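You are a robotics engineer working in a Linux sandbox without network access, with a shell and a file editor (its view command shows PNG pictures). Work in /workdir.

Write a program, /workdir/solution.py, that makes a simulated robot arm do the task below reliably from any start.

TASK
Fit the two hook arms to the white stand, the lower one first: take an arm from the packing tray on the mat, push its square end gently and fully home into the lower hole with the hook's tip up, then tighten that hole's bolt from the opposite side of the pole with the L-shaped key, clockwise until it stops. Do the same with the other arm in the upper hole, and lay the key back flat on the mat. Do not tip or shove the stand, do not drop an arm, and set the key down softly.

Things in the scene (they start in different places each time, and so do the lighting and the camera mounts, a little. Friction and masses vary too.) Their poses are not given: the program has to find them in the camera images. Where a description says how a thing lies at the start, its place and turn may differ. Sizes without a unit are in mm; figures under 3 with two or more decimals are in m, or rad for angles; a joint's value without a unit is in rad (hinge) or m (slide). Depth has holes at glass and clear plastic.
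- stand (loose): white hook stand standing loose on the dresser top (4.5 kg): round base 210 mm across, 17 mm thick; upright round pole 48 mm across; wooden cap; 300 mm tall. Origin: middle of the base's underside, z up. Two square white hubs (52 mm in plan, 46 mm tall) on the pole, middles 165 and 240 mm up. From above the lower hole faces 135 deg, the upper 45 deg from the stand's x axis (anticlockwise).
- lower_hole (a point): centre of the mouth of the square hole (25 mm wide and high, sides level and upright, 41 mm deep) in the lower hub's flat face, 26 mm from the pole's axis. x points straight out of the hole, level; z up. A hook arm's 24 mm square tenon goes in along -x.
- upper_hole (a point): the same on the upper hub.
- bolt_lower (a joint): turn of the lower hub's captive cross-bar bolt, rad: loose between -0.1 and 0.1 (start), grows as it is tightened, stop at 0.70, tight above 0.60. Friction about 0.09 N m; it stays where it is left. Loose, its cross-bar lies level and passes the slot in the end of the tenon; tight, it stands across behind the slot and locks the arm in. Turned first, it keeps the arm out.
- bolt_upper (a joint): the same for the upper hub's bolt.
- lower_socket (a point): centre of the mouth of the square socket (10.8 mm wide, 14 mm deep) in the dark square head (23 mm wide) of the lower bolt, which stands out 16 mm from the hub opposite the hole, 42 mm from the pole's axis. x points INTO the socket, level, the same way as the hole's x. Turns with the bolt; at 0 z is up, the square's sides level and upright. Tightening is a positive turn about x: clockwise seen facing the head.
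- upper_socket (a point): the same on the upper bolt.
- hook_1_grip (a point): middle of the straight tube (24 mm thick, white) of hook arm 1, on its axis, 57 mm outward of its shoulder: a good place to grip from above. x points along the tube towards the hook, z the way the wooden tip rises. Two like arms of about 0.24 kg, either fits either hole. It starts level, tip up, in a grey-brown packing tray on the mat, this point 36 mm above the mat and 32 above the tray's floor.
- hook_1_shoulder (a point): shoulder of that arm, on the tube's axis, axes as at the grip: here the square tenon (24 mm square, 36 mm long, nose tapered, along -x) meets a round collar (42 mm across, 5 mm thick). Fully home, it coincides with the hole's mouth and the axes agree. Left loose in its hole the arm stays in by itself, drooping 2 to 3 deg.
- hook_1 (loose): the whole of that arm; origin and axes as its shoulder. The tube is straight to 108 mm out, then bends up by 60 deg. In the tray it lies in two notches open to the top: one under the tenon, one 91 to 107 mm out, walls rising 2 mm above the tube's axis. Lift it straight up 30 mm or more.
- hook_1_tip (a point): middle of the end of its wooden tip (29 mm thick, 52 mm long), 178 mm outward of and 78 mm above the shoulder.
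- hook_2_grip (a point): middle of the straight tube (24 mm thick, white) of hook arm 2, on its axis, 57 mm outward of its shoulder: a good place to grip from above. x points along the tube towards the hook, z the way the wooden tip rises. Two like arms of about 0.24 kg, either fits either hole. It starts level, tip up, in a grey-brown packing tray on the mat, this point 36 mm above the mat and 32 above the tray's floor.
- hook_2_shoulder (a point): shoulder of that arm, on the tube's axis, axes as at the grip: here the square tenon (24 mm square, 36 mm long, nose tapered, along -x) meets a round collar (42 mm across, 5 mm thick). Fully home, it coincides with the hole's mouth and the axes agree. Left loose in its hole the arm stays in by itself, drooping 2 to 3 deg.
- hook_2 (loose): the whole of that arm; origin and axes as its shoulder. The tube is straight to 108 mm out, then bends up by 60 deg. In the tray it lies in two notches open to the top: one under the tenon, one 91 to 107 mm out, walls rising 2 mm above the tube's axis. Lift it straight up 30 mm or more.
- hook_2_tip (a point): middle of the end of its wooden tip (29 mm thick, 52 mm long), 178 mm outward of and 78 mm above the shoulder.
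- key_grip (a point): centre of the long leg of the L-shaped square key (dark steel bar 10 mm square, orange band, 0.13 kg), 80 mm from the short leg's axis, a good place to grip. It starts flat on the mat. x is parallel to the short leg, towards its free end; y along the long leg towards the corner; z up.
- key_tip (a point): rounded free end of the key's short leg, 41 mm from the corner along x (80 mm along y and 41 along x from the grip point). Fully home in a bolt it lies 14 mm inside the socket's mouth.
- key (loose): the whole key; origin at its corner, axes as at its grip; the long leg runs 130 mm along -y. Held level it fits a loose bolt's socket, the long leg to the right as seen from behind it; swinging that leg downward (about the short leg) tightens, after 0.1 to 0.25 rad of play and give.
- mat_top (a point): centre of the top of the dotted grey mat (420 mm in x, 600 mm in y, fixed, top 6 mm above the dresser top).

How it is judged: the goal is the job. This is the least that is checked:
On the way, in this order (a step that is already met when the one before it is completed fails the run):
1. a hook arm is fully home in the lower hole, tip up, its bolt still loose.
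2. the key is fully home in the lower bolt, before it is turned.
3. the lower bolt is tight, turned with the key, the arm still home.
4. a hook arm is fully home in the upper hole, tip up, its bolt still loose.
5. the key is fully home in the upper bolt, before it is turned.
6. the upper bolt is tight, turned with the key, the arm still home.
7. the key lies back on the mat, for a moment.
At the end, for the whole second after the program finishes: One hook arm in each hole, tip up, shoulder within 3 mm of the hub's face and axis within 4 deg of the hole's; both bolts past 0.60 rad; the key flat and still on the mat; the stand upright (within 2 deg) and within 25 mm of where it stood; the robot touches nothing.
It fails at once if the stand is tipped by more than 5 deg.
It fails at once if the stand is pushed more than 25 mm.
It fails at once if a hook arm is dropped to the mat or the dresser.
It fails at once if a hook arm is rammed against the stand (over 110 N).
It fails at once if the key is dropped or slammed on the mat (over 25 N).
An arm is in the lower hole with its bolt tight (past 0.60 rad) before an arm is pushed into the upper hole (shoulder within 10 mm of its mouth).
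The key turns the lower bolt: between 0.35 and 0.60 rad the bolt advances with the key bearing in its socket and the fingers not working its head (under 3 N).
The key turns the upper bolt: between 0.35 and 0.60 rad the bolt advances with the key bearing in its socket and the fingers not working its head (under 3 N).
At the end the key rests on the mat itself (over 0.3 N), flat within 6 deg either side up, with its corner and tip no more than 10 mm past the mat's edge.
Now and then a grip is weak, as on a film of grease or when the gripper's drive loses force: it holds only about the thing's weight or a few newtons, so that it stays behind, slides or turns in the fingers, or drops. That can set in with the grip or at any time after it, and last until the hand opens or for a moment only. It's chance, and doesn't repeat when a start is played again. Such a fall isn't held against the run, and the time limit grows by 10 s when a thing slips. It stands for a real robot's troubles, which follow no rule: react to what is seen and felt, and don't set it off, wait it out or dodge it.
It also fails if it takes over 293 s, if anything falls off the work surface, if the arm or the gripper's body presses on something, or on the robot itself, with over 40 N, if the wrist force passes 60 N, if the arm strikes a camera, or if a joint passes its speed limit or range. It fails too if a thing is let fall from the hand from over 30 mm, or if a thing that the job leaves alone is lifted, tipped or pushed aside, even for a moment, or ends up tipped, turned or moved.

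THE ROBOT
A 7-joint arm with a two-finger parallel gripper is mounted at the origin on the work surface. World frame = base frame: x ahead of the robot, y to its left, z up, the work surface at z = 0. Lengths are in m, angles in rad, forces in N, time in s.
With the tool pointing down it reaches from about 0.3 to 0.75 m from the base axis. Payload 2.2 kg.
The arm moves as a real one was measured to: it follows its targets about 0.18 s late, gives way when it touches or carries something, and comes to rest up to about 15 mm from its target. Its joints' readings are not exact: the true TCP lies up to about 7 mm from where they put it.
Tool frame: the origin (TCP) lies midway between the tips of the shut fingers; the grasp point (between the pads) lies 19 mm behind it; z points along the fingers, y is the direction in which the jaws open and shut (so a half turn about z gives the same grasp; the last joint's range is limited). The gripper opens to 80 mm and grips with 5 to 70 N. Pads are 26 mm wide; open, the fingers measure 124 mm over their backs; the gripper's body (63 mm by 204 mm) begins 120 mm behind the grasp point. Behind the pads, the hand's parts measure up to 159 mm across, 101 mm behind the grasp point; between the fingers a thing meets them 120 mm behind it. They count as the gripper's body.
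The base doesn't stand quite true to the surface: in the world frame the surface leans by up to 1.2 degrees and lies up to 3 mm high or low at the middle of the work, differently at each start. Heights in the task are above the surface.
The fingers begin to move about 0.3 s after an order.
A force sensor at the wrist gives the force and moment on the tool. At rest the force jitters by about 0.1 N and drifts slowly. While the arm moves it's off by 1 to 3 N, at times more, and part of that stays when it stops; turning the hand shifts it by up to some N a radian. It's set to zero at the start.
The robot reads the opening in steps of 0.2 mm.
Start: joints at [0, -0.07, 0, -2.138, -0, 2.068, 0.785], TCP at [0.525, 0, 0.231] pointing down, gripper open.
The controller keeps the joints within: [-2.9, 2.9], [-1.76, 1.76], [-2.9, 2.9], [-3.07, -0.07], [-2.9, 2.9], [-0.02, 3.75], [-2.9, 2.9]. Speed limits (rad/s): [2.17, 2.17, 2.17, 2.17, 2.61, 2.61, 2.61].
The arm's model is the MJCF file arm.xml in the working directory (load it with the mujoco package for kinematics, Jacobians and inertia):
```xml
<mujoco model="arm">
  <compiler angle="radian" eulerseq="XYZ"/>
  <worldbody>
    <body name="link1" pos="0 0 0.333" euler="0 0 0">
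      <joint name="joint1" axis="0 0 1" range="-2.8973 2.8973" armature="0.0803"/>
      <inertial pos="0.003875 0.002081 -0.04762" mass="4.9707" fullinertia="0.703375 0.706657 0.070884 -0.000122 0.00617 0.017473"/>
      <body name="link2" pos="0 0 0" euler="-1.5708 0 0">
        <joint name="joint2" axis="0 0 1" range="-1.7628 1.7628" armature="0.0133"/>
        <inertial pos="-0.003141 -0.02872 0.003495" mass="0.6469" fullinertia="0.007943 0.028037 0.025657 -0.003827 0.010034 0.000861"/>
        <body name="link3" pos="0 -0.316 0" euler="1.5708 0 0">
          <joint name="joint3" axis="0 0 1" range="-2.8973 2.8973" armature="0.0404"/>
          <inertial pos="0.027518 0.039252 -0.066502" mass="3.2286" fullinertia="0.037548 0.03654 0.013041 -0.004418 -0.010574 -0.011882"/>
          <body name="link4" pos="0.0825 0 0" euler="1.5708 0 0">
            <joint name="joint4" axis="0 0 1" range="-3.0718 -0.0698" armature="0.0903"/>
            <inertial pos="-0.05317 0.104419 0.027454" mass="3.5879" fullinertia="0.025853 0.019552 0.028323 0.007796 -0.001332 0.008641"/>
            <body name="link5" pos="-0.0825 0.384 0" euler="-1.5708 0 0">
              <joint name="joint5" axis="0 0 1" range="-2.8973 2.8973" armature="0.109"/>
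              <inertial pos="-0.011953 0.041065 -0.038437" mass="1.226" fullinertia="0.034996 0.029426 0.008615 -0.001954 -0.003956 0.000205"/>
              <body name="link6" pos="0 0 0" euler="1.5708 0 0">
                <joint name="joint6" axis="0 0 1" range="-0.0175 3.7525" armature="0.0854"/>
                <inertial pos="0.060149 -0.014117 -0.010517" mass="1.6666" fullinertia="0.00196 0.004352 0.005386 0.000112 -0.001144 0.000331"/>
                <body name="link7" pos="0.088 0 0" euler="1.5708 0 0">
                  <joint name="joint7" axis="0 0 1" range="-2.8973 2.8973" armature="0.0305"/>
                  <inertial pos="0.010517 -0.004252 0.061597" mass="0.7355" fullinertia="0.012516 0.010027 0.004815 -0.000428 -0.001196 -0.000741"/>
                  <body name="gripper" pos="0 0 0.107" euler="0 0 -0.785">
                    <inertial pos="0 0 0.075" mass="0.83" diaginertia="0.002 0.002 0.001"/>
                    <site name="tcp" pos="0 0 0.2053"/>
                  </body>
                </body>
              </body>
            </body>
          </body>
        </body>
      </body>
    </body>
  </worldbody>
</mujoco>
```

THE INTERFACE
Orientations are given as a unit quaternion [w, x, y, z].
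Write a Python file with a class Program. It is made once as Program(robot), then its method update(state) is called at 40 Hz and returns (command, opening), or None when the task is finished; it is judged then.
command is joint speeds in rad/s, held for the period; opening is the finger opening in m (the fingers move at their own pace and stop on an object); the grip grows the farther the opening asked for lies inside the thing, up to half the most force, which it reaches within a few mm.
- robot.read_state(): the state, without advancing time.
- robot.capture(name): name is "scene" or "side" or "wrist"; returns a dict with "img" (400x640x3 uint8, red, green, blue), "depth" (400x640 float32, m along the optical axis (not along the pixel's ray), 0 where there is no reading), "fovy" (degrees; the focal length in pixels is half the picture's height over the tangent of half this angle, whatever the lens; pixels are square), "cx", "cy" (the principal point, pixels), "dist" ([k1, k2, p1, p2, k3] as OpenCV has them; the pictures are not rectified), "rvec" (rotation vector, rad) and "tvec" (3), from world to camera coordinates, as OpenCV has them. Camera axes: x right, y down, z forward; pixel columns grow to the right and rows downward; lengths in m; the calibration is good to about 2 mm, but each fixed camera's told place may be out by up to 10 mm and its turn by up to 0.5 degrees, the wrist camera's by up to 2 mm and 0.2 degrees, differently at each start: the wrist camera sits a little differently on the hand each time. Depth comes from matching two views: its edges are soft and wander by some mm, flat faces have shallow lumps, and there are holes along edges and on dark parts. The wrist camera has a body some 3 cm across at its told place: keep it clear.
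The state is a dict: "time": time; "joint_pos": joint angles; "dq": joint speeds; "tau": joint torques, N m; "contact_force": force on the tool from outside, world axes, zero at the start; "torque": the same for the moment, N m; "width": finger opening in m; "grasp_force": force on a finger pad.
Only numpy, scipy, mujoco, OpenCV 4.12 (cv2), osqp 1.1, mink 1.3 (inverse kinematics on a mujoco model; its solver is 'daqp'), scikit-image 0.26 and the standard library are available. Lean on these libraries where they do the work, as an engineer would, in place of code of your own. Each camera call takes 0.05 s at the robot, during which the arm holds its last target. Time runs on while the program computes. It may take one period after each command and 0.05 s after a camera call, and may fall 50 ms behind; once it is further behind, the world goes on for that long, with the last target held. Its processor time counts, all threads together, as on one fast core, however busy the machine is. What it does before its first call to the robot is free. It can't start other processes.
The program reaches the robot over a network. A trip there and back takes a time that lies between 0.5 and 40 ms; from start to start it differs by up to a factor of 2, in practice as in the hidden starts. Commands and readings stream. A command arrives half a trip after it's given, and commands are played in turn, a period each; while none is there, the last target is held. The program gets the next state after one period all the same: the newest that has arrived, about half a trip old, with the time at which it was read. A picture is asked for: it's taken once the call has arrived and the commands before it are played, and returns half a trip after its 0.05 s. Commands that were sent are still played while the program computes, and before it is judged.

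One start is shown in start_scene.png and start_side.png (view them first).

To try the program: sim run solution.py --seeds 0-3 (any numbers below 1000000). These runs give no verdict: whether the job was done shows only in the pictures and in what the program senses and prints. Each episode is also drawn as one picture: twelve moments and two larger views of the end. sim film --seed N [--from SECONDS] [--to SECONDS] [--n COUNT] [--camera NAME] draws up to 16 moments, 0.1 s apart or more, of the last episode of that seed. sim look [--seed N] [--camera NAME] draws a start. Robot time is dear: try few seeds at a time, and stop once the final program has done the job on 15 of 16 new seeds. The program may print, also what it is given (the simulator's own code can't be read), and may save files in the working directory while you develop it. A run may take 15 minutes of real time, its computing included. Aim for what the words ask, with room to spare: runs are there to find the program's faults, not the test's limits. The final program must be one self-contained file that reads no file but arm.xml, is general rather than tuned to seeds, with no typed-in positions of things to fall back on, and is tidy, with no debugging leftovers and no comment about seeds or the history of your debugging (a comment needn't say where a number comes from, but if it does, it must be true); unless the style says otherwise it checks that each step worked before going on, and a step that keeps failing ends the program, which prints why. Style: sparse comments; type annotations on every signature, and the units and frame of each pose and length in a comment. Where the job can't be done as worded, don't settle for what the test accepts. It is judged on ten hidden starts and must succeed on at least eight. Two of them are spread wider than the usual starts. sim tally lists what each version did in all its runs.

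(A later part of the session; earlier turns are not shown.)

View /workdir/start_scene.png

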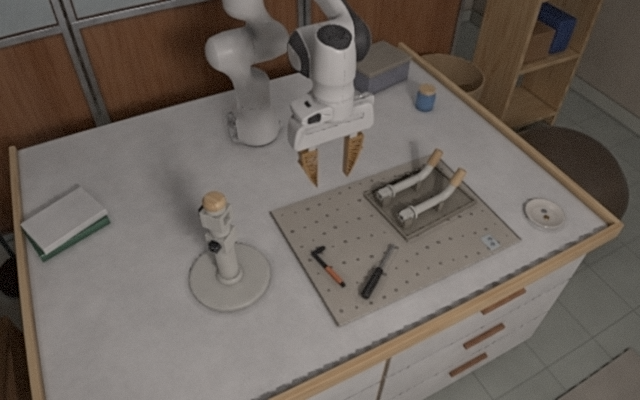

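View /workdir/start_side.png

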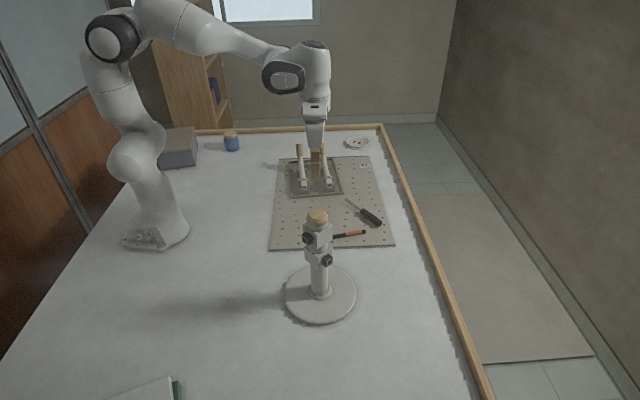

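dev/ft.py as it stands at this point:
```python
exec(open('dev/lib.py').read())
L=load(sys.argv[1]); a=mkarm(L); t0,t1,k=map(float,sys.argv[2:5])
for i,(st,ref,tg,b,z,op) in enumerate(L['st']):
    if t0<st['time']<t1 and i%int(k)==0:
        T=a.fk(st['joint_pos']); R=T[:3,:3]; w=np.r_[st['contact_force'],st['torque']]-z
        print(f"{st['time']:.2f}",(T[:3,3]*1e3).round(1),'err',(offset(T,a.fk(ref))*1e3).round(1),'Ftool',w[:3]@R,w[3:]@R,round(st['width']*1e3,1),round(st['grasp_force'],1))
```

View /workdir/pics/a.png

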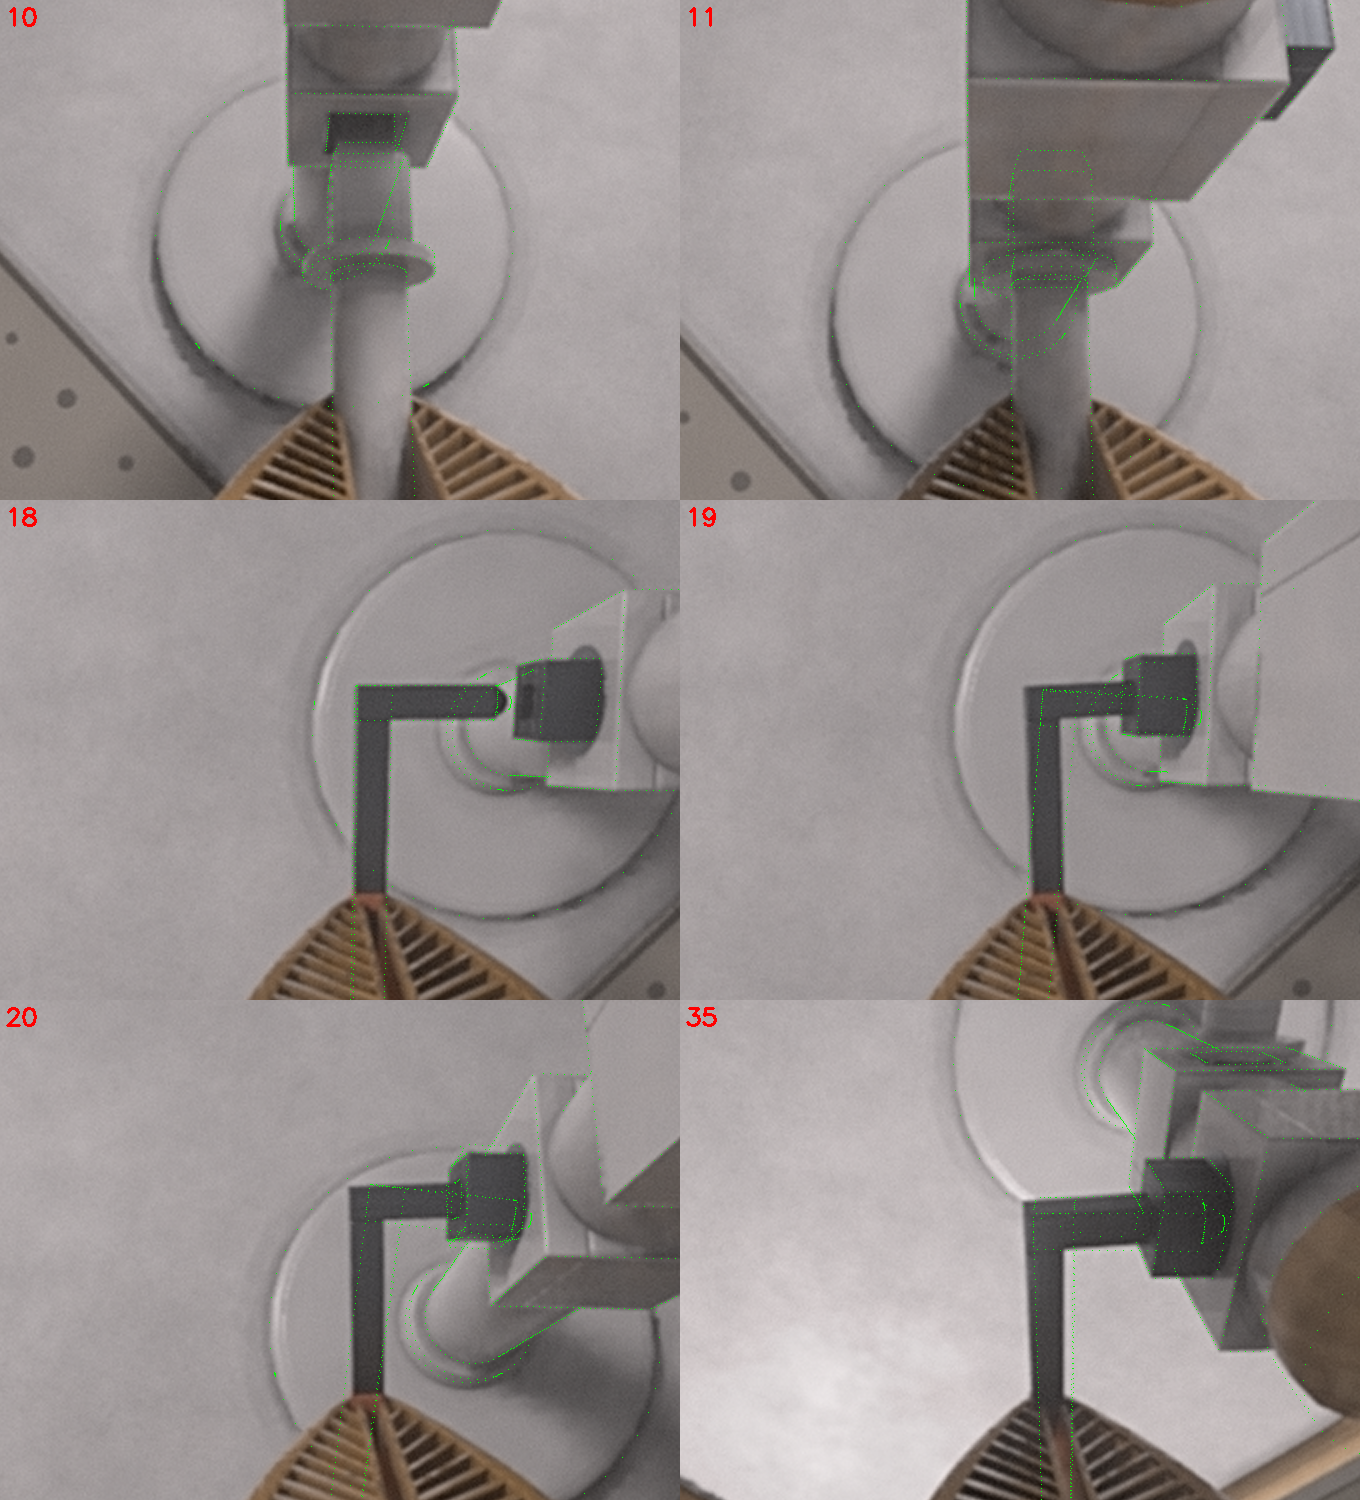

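```bash
cd /workdir; cat > dev/t2.py <<'E'
exec(open('dev/lib.py').read())
L=load(sys.argv[1]); a=mkarm(L); A=[];b=[];t=[]
R0=a.fk(L['st'][0][0]['joint_pos'])[:3,:3]
for i,(st,ref,tg,bi,z,op) in enumerate(L['st']):
    R=a.fk(st['joint_pos'])[:3,:3]
    if op>0 and norm(np.array(st['dq']))<.5 and st['grasp_force']<.05:
        A.append(np.cross((R-R0).T,[0,0,-9.81]).T); b.append(st['torque']); t.append(st['time'])
    if i%100==0: print(round(st['time']),np.array(st['contact_force']),bi,ref)
A=np.vstack(A);b=np.hstack(b);x=np.linalg.lstsq(A,b,rcond=None)[0];print(x*1e3,(A@x-b).reshape(-1,3).std(0))
print(.83*.182,.83*.182+.7355*.0616,.7355*np.array([.010517,-.004252])@pose(turn=(0,0,-.785))[:2,:2]*1e3)
E
python dev/t2.py 1
```

View /workdir/pics/film_16_1.png

```text
0 [0. 0. 0.] [0. 0. 0. 0. 0. 0. 0.] [ 0.   -0.07  0.   -2.14  0.    2.07  0.78]
3 [-0.83 -0.05  0.8 ] [-0.98 -1.24 -0.8   0.52 -0.2   0.32 -0.18] [-0.31 -0.17 -0.   -1.93 -0.    1.76  0.47]
6 [-0.07 -0.55  0.65] [-0.27 -0.12 -1.32  0.47  0.07 -0.15  0.16] [ 0.28 -0.01 -0.45 -1.73  0.06  1.57  1.43]
8 [-2.88  2.14  0.98] [ 1.41  0.44 -0.31  1.3   0.11 -0.12  0.26] [ 1.21  0.97 -1.23 -1.04  0.47  1.35  2.69]
11 [-0.44  0.92  0.16] [0.57 0.79 1.18 0.04 0.   0.28 0.02] [ 1.28  1.22 -1.13 -1.28  0.62  1.68  2.75]
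13 [-2.    0.94 -2.25] [ 0.67  0.53  0.81  0.67 -0.06  0.06  0.02] [ 1.27  1.23 -1.12 -1.28  0.63  1.7   2.75]
16 [-1.49  0.88 -3.44] [-0.49 -0.65 -0.02  0.12 -0.99  0.05 -0.05] [ 1.15  0.68 -0.94 -1.54  0.25  1.67  2.73]
18 [-1.31  0.12 -1.98] [-1.59 -0.61  0.64 -0.76 -0.59  0.62 -0.38] [-0.33 -0.36 -0.   -2.82 -0.73  2.81  1.89]
21 [-1.64  0.09 -2.25] [-0.26 -0.23 -0.61  0.83  0.29  0.2  -0.03] [-0.33 -0.3  -0.01 -2.76 -0.73  2.81  1.86]
24 [-1.28  0.2  -1.92] [-0.03 -0.63 -0.35  0.44  0.19  0.43 -0.18] [-0.33 -0.28 -0.02 -2.74 -0.72  2.82  1.85]
26 [-2.18  1.37 -1.87] [-0.11 -0.26 -0.28  0.75  0.18  0.43 -0.19] [-0.35 -0.17 -0.05 -2.64 -0.71  2.83  1.8 ]
29 [-1.04  0.39  0.13] [ 0.29 -0.21 -0.48  0.21  0.4  -0.15 -0.18] [-0.34 -0.18 -0.05 -2.64 -0.68  2.82  1.77]
31 [-0.61  1.81  1.97] [ 0.57 -0.18  0.05  0.97  0.51 -0.07 -0.65] [-0.14 -0.33  0.02 -2.28 -0.19  2.16 -0.13]
34 [-1.61  1.75  0.13] [ 0.82 -0.7   0.48  0.34 -0.02  0.39 -0.86] [ 0.03  0.24 -0.   -2.22  0.01  2.46 -2.31]
36 [-1.71  1.69  0.23] [ 0.03  0.29  0.13 -0.25  0.15  0.39 -0.11] [ 0.02  0.34  0.   -2.24  0.02  2.57 -2.33]
39 [-2.33  1.84  3.09] [ 0.    0.86  0.21 -0.08  0.07  0.34 -0.15] [ 0.02  0.36  0.   -2.23  0.02  2.59 -2.33]
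41 [-1.67  1.59  0.2 ] [ 0.02 -0.4   0.17  0.36  0.    0.05 -0.13] [ 0.02  0.29  0.   -2.24  0.02  2.53 -2.33]
44 [-0.69  2.5  -0.61] [-0.26 -0.12 -0.14  0.83 -0.39 -0.13  0.27] [-0.07  0.04 -0.03 -1.68  0.    1.73 -1.18]
47 [-3.    1.57  0.62] [-0.98  1.21 -0.54  0.97 -0.17 -0.22  1.11] [-0.33  0.7  -0.09 -0.71 -0.01  1.42  2.66]
49 [-1.6  0.6 -0.5] [-0.59 -2.03 -0.4   1.58  0.23  0.79  0.32] [-0.27  0.68 -0.15 -1.23  0.02  1.87  2.74]
52 [-1.82  1.2  -0.84] [ 0.01  0.12 -0.22 -0.3  -0.34  0.2  -0.1 ] [-0.19  0.66 -0.2  -1.31 -0.04  1.88  2.79]
54 [-0.9   1.42 -0.96] [-0.11 -0.1  -0.49 -0.51  0.09 -0.01  0.01] [-0.13  0.59 -0.25 -1.42 -0.02  1.92  2.8 ]
57 [-1.2  -0.75  0.86] [ 1.46  0.44  0.16  0.22  0.47  0.51 -0.19] [ 0.08  0.7  -0.48 -1.35  0.    1.84  2.8 ]
60 [-1.53  1.49  0.72] [-0.09  0.85  0.72  0.3   0.23  0.3  -0.2 ] [ 0.14  0.86 -0.6  -1.19  0.04  1.76  2.78]
62 [-2.93  1.71  0.61] [-0.34 -0.35  0.12  0.87 -0.52 -0.26 -0.27] [ 0.02  0.79 -0.56 -0.77 -0.03  1.44  2.67]
65 [0.72 0.96 0.11] [-0.04 -1.63  0.71  0.47  0.24  0.4  -1.19] [ 0.04  0.14 -0.13 -1.55 -0.04  1.61 -0.99]
67 [-1.55  1.86 -0.75] [ 0.54  0.12  0.47 -0.6  -0.6   0.56 -1.07] [ 0.04  0.32  0.   -2.14 -0.03  2.38 -2.28]
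70 [-1.24  1.9  -1.02] [-0.07 -0.22 -0.02  0.31  0.06  0.05 -0.12] [ 0.01  0.37  0.01 -2.16  0.03  2.47 -2.32]
72 [-1.94  1.98  2.52] [ 0.33  0.46 -0.09  0.19 -0.16  0.14 -0.05] [ 0.01  0.38  0.01 -2.16  0.03  2.48 -2.32]
75 [-1.03  1.98  0.48] [ 0.24 -0.38 -0.16  0.39 -0.28 -0.14 -0.02] [ 0.01  0.12  0.01 -2.08  0.02  2.14 -2.31]
77 [-1.79  1.29  0.74] [ 1.55  0.13  1.13 -0.06 -0.4  -0.04 -0.13] [ 0.16  0.64  0.65 -1.65 -0.65  1.69 -2.74]
80 [-1.91  0.95  0.54] [ 0.55  0.1  -0.3   0.18 -0.38  0.1   0.06] [ 0.18  0.75  0.62 -1.65 -0.7   1.78 -2.69]
82 [-1.68  0.81 -1.62] [ 0.16 -0.05  0.03  0.23  0.08 -0.08 -0.18] [ 0.17  0.68  0.65 -1.65 -0.66  1.72 -2.72]
85 [-0.57  3.16 -3.55] [ 0.32 -0.27 -0.56  1.5   0.22 -0.46  0.44] [ 0.28  0.91  0.23 -0.55 -0.39  0.76 -0.82]
88 [-1.62  1.81 -0.05] [ 0.81 -1.1  -1.62  0.99  0.43  0.84  1.03] [ 0.38  0.96 -1.04 -0.81  0.33  1.27  2.71]
90 [-1.48  1.37 -1.51] [-0.2   0.35  0.36 -0.1  -0.4   0.07  0.1 ] [ 0.5   0.97 -1.08 -1.05  0.36  1.44  2.74]
93 [-0.87  2.39 -1.69] [-0.11  0.36  0.46 -0.4  -0.18  0.16 -0.18] [ 0.57  0.92 -1.12 -1.2   0.33  1.53  2.71]
95 [-1.73  1.88 -1.82] [ 0.21 -0.14  0.1  -0.26 -0.4   0.29 -0.19] [ 0.63  0.86 -1.17 -1.37  0.3   1.62  2.66]
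98 [-1.4   1.38  0.6 ] [-0.41 -1.   -0.13 -0.31  0.79  0.76 -0.18] [ 0.65  0.84 -1.17 -1.4   0.3   1.64  2.65]
101 [-1.04  1.13  0.61] [-0.52 -1.71  0.59  0.32 -0.39  0.48 -0.31] [ 0.4   0.31 -0.65 -1.5   0.03  1.64  1.23]
103 [-1.48  1.4   1.96] [-0.22 -0.25  0.64 -1.05 -0.38  0.69 -1.06] [ 0.03 -0.23  0.   -2.48 -0.02  2.6  -2.28]
106 [-1.79  1.69 -0.1 ] [ 0.29 -0.71  0.08  0.81 -0.44  0.56 -0.39] [ 0.02  0.11  0.   -2.58 -0.05  3.05 -2.27]
108 [-1.16  1.81  0.08] [-0.04 -0.27  0.03  0.39  0.15  0.3   0.04] [ 0.14  0.26 -0.13 -2.56 -0.22  3.17 -2.07]
111 [-2.53  1.75  1.27] [ 0.19  0.02 -0.26  0.56 -0.05  0.34 -0.13] [ 0.15  0.27 -0.14 -2.56 -0.22  3.18 -2.06]
113 [-1.9   2.91 -3.57] [-0.02 -0.75  0.21  0.09  0.15  0.2  -0.27] [ 0.12  0.14 -0.11 -2.57 -0.22  3.06 -2.07]
116 [-0.98  1.06  1.23] [-1.78  0.44 -0.51  0.78 -0.43  0.32  0.01] [-0.61 -0.02 -0.   -1.98 -0.1   2.29 -2.15]
118 [-0.9   1.97 -1.54] [ 0.1  -0.29 -0.34  0.04 -0.15  0.28 -0.17] [-0.62  0.06  0.01 -2.08 -0.12  2.45 -2.1 ]
121 [-0.37  2.52 -1.41] [ 0.06  0.01 -0.01  0.52 -0.34  0.19 -0.03] [-0.59  0.08  0.02 -2.04 -0.15  2.4  -2.05]
124 [-1.47  1.08 -0.74] [ 0.17 -0.02  0.07  0.71 -0.77  0.22 -0.06] [-0.58  0.11  0.03 -1.99 -0.15  2.37 -2.03]
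126 [-1.27  3.66 -0.25] [-0.3  -0.88 -0.58  1.68 -0.36  0.41 -0.04] [-0.6   0.24  0.04 -1.79 -0.1   2.13 -2.12]
129 [-2.17  0.72  0.74] [ 0.21 -0.4  -0.34  0.43  0.08  0.11 -0.29] [-0.57  0.14 -0.   -1.62 -0.08  1.86 -2.19]
131 [-2.53  2.62 -1.7 ] [ 0.68  0.2   0.51 -0.66 -0.77  0.77 -0.02] [-0.01  0.17 -0.   -2.52 -0.54  2.99 -1.77]
134 [-1.68  2.04 -1.53] [ 0.3   0.02 -0.26  0.48 -0.31  0.21 -0.04] [ 0.    0.27 -0.05 -2.52 -0.6   3.12 -1.73]
137 [-1.68  1.61  1.19] [ 0.15  0.1  -0.26  0.41 -0.25  0.23 -0.05] [ 0.02  0.28 -0.08 -2.51 -0.61  3.13 -1.72]
[  7.03   2.87 203.44] [0.04 0.02 0.02]
0.15106 0.1963668 [7.68 3.26]
```

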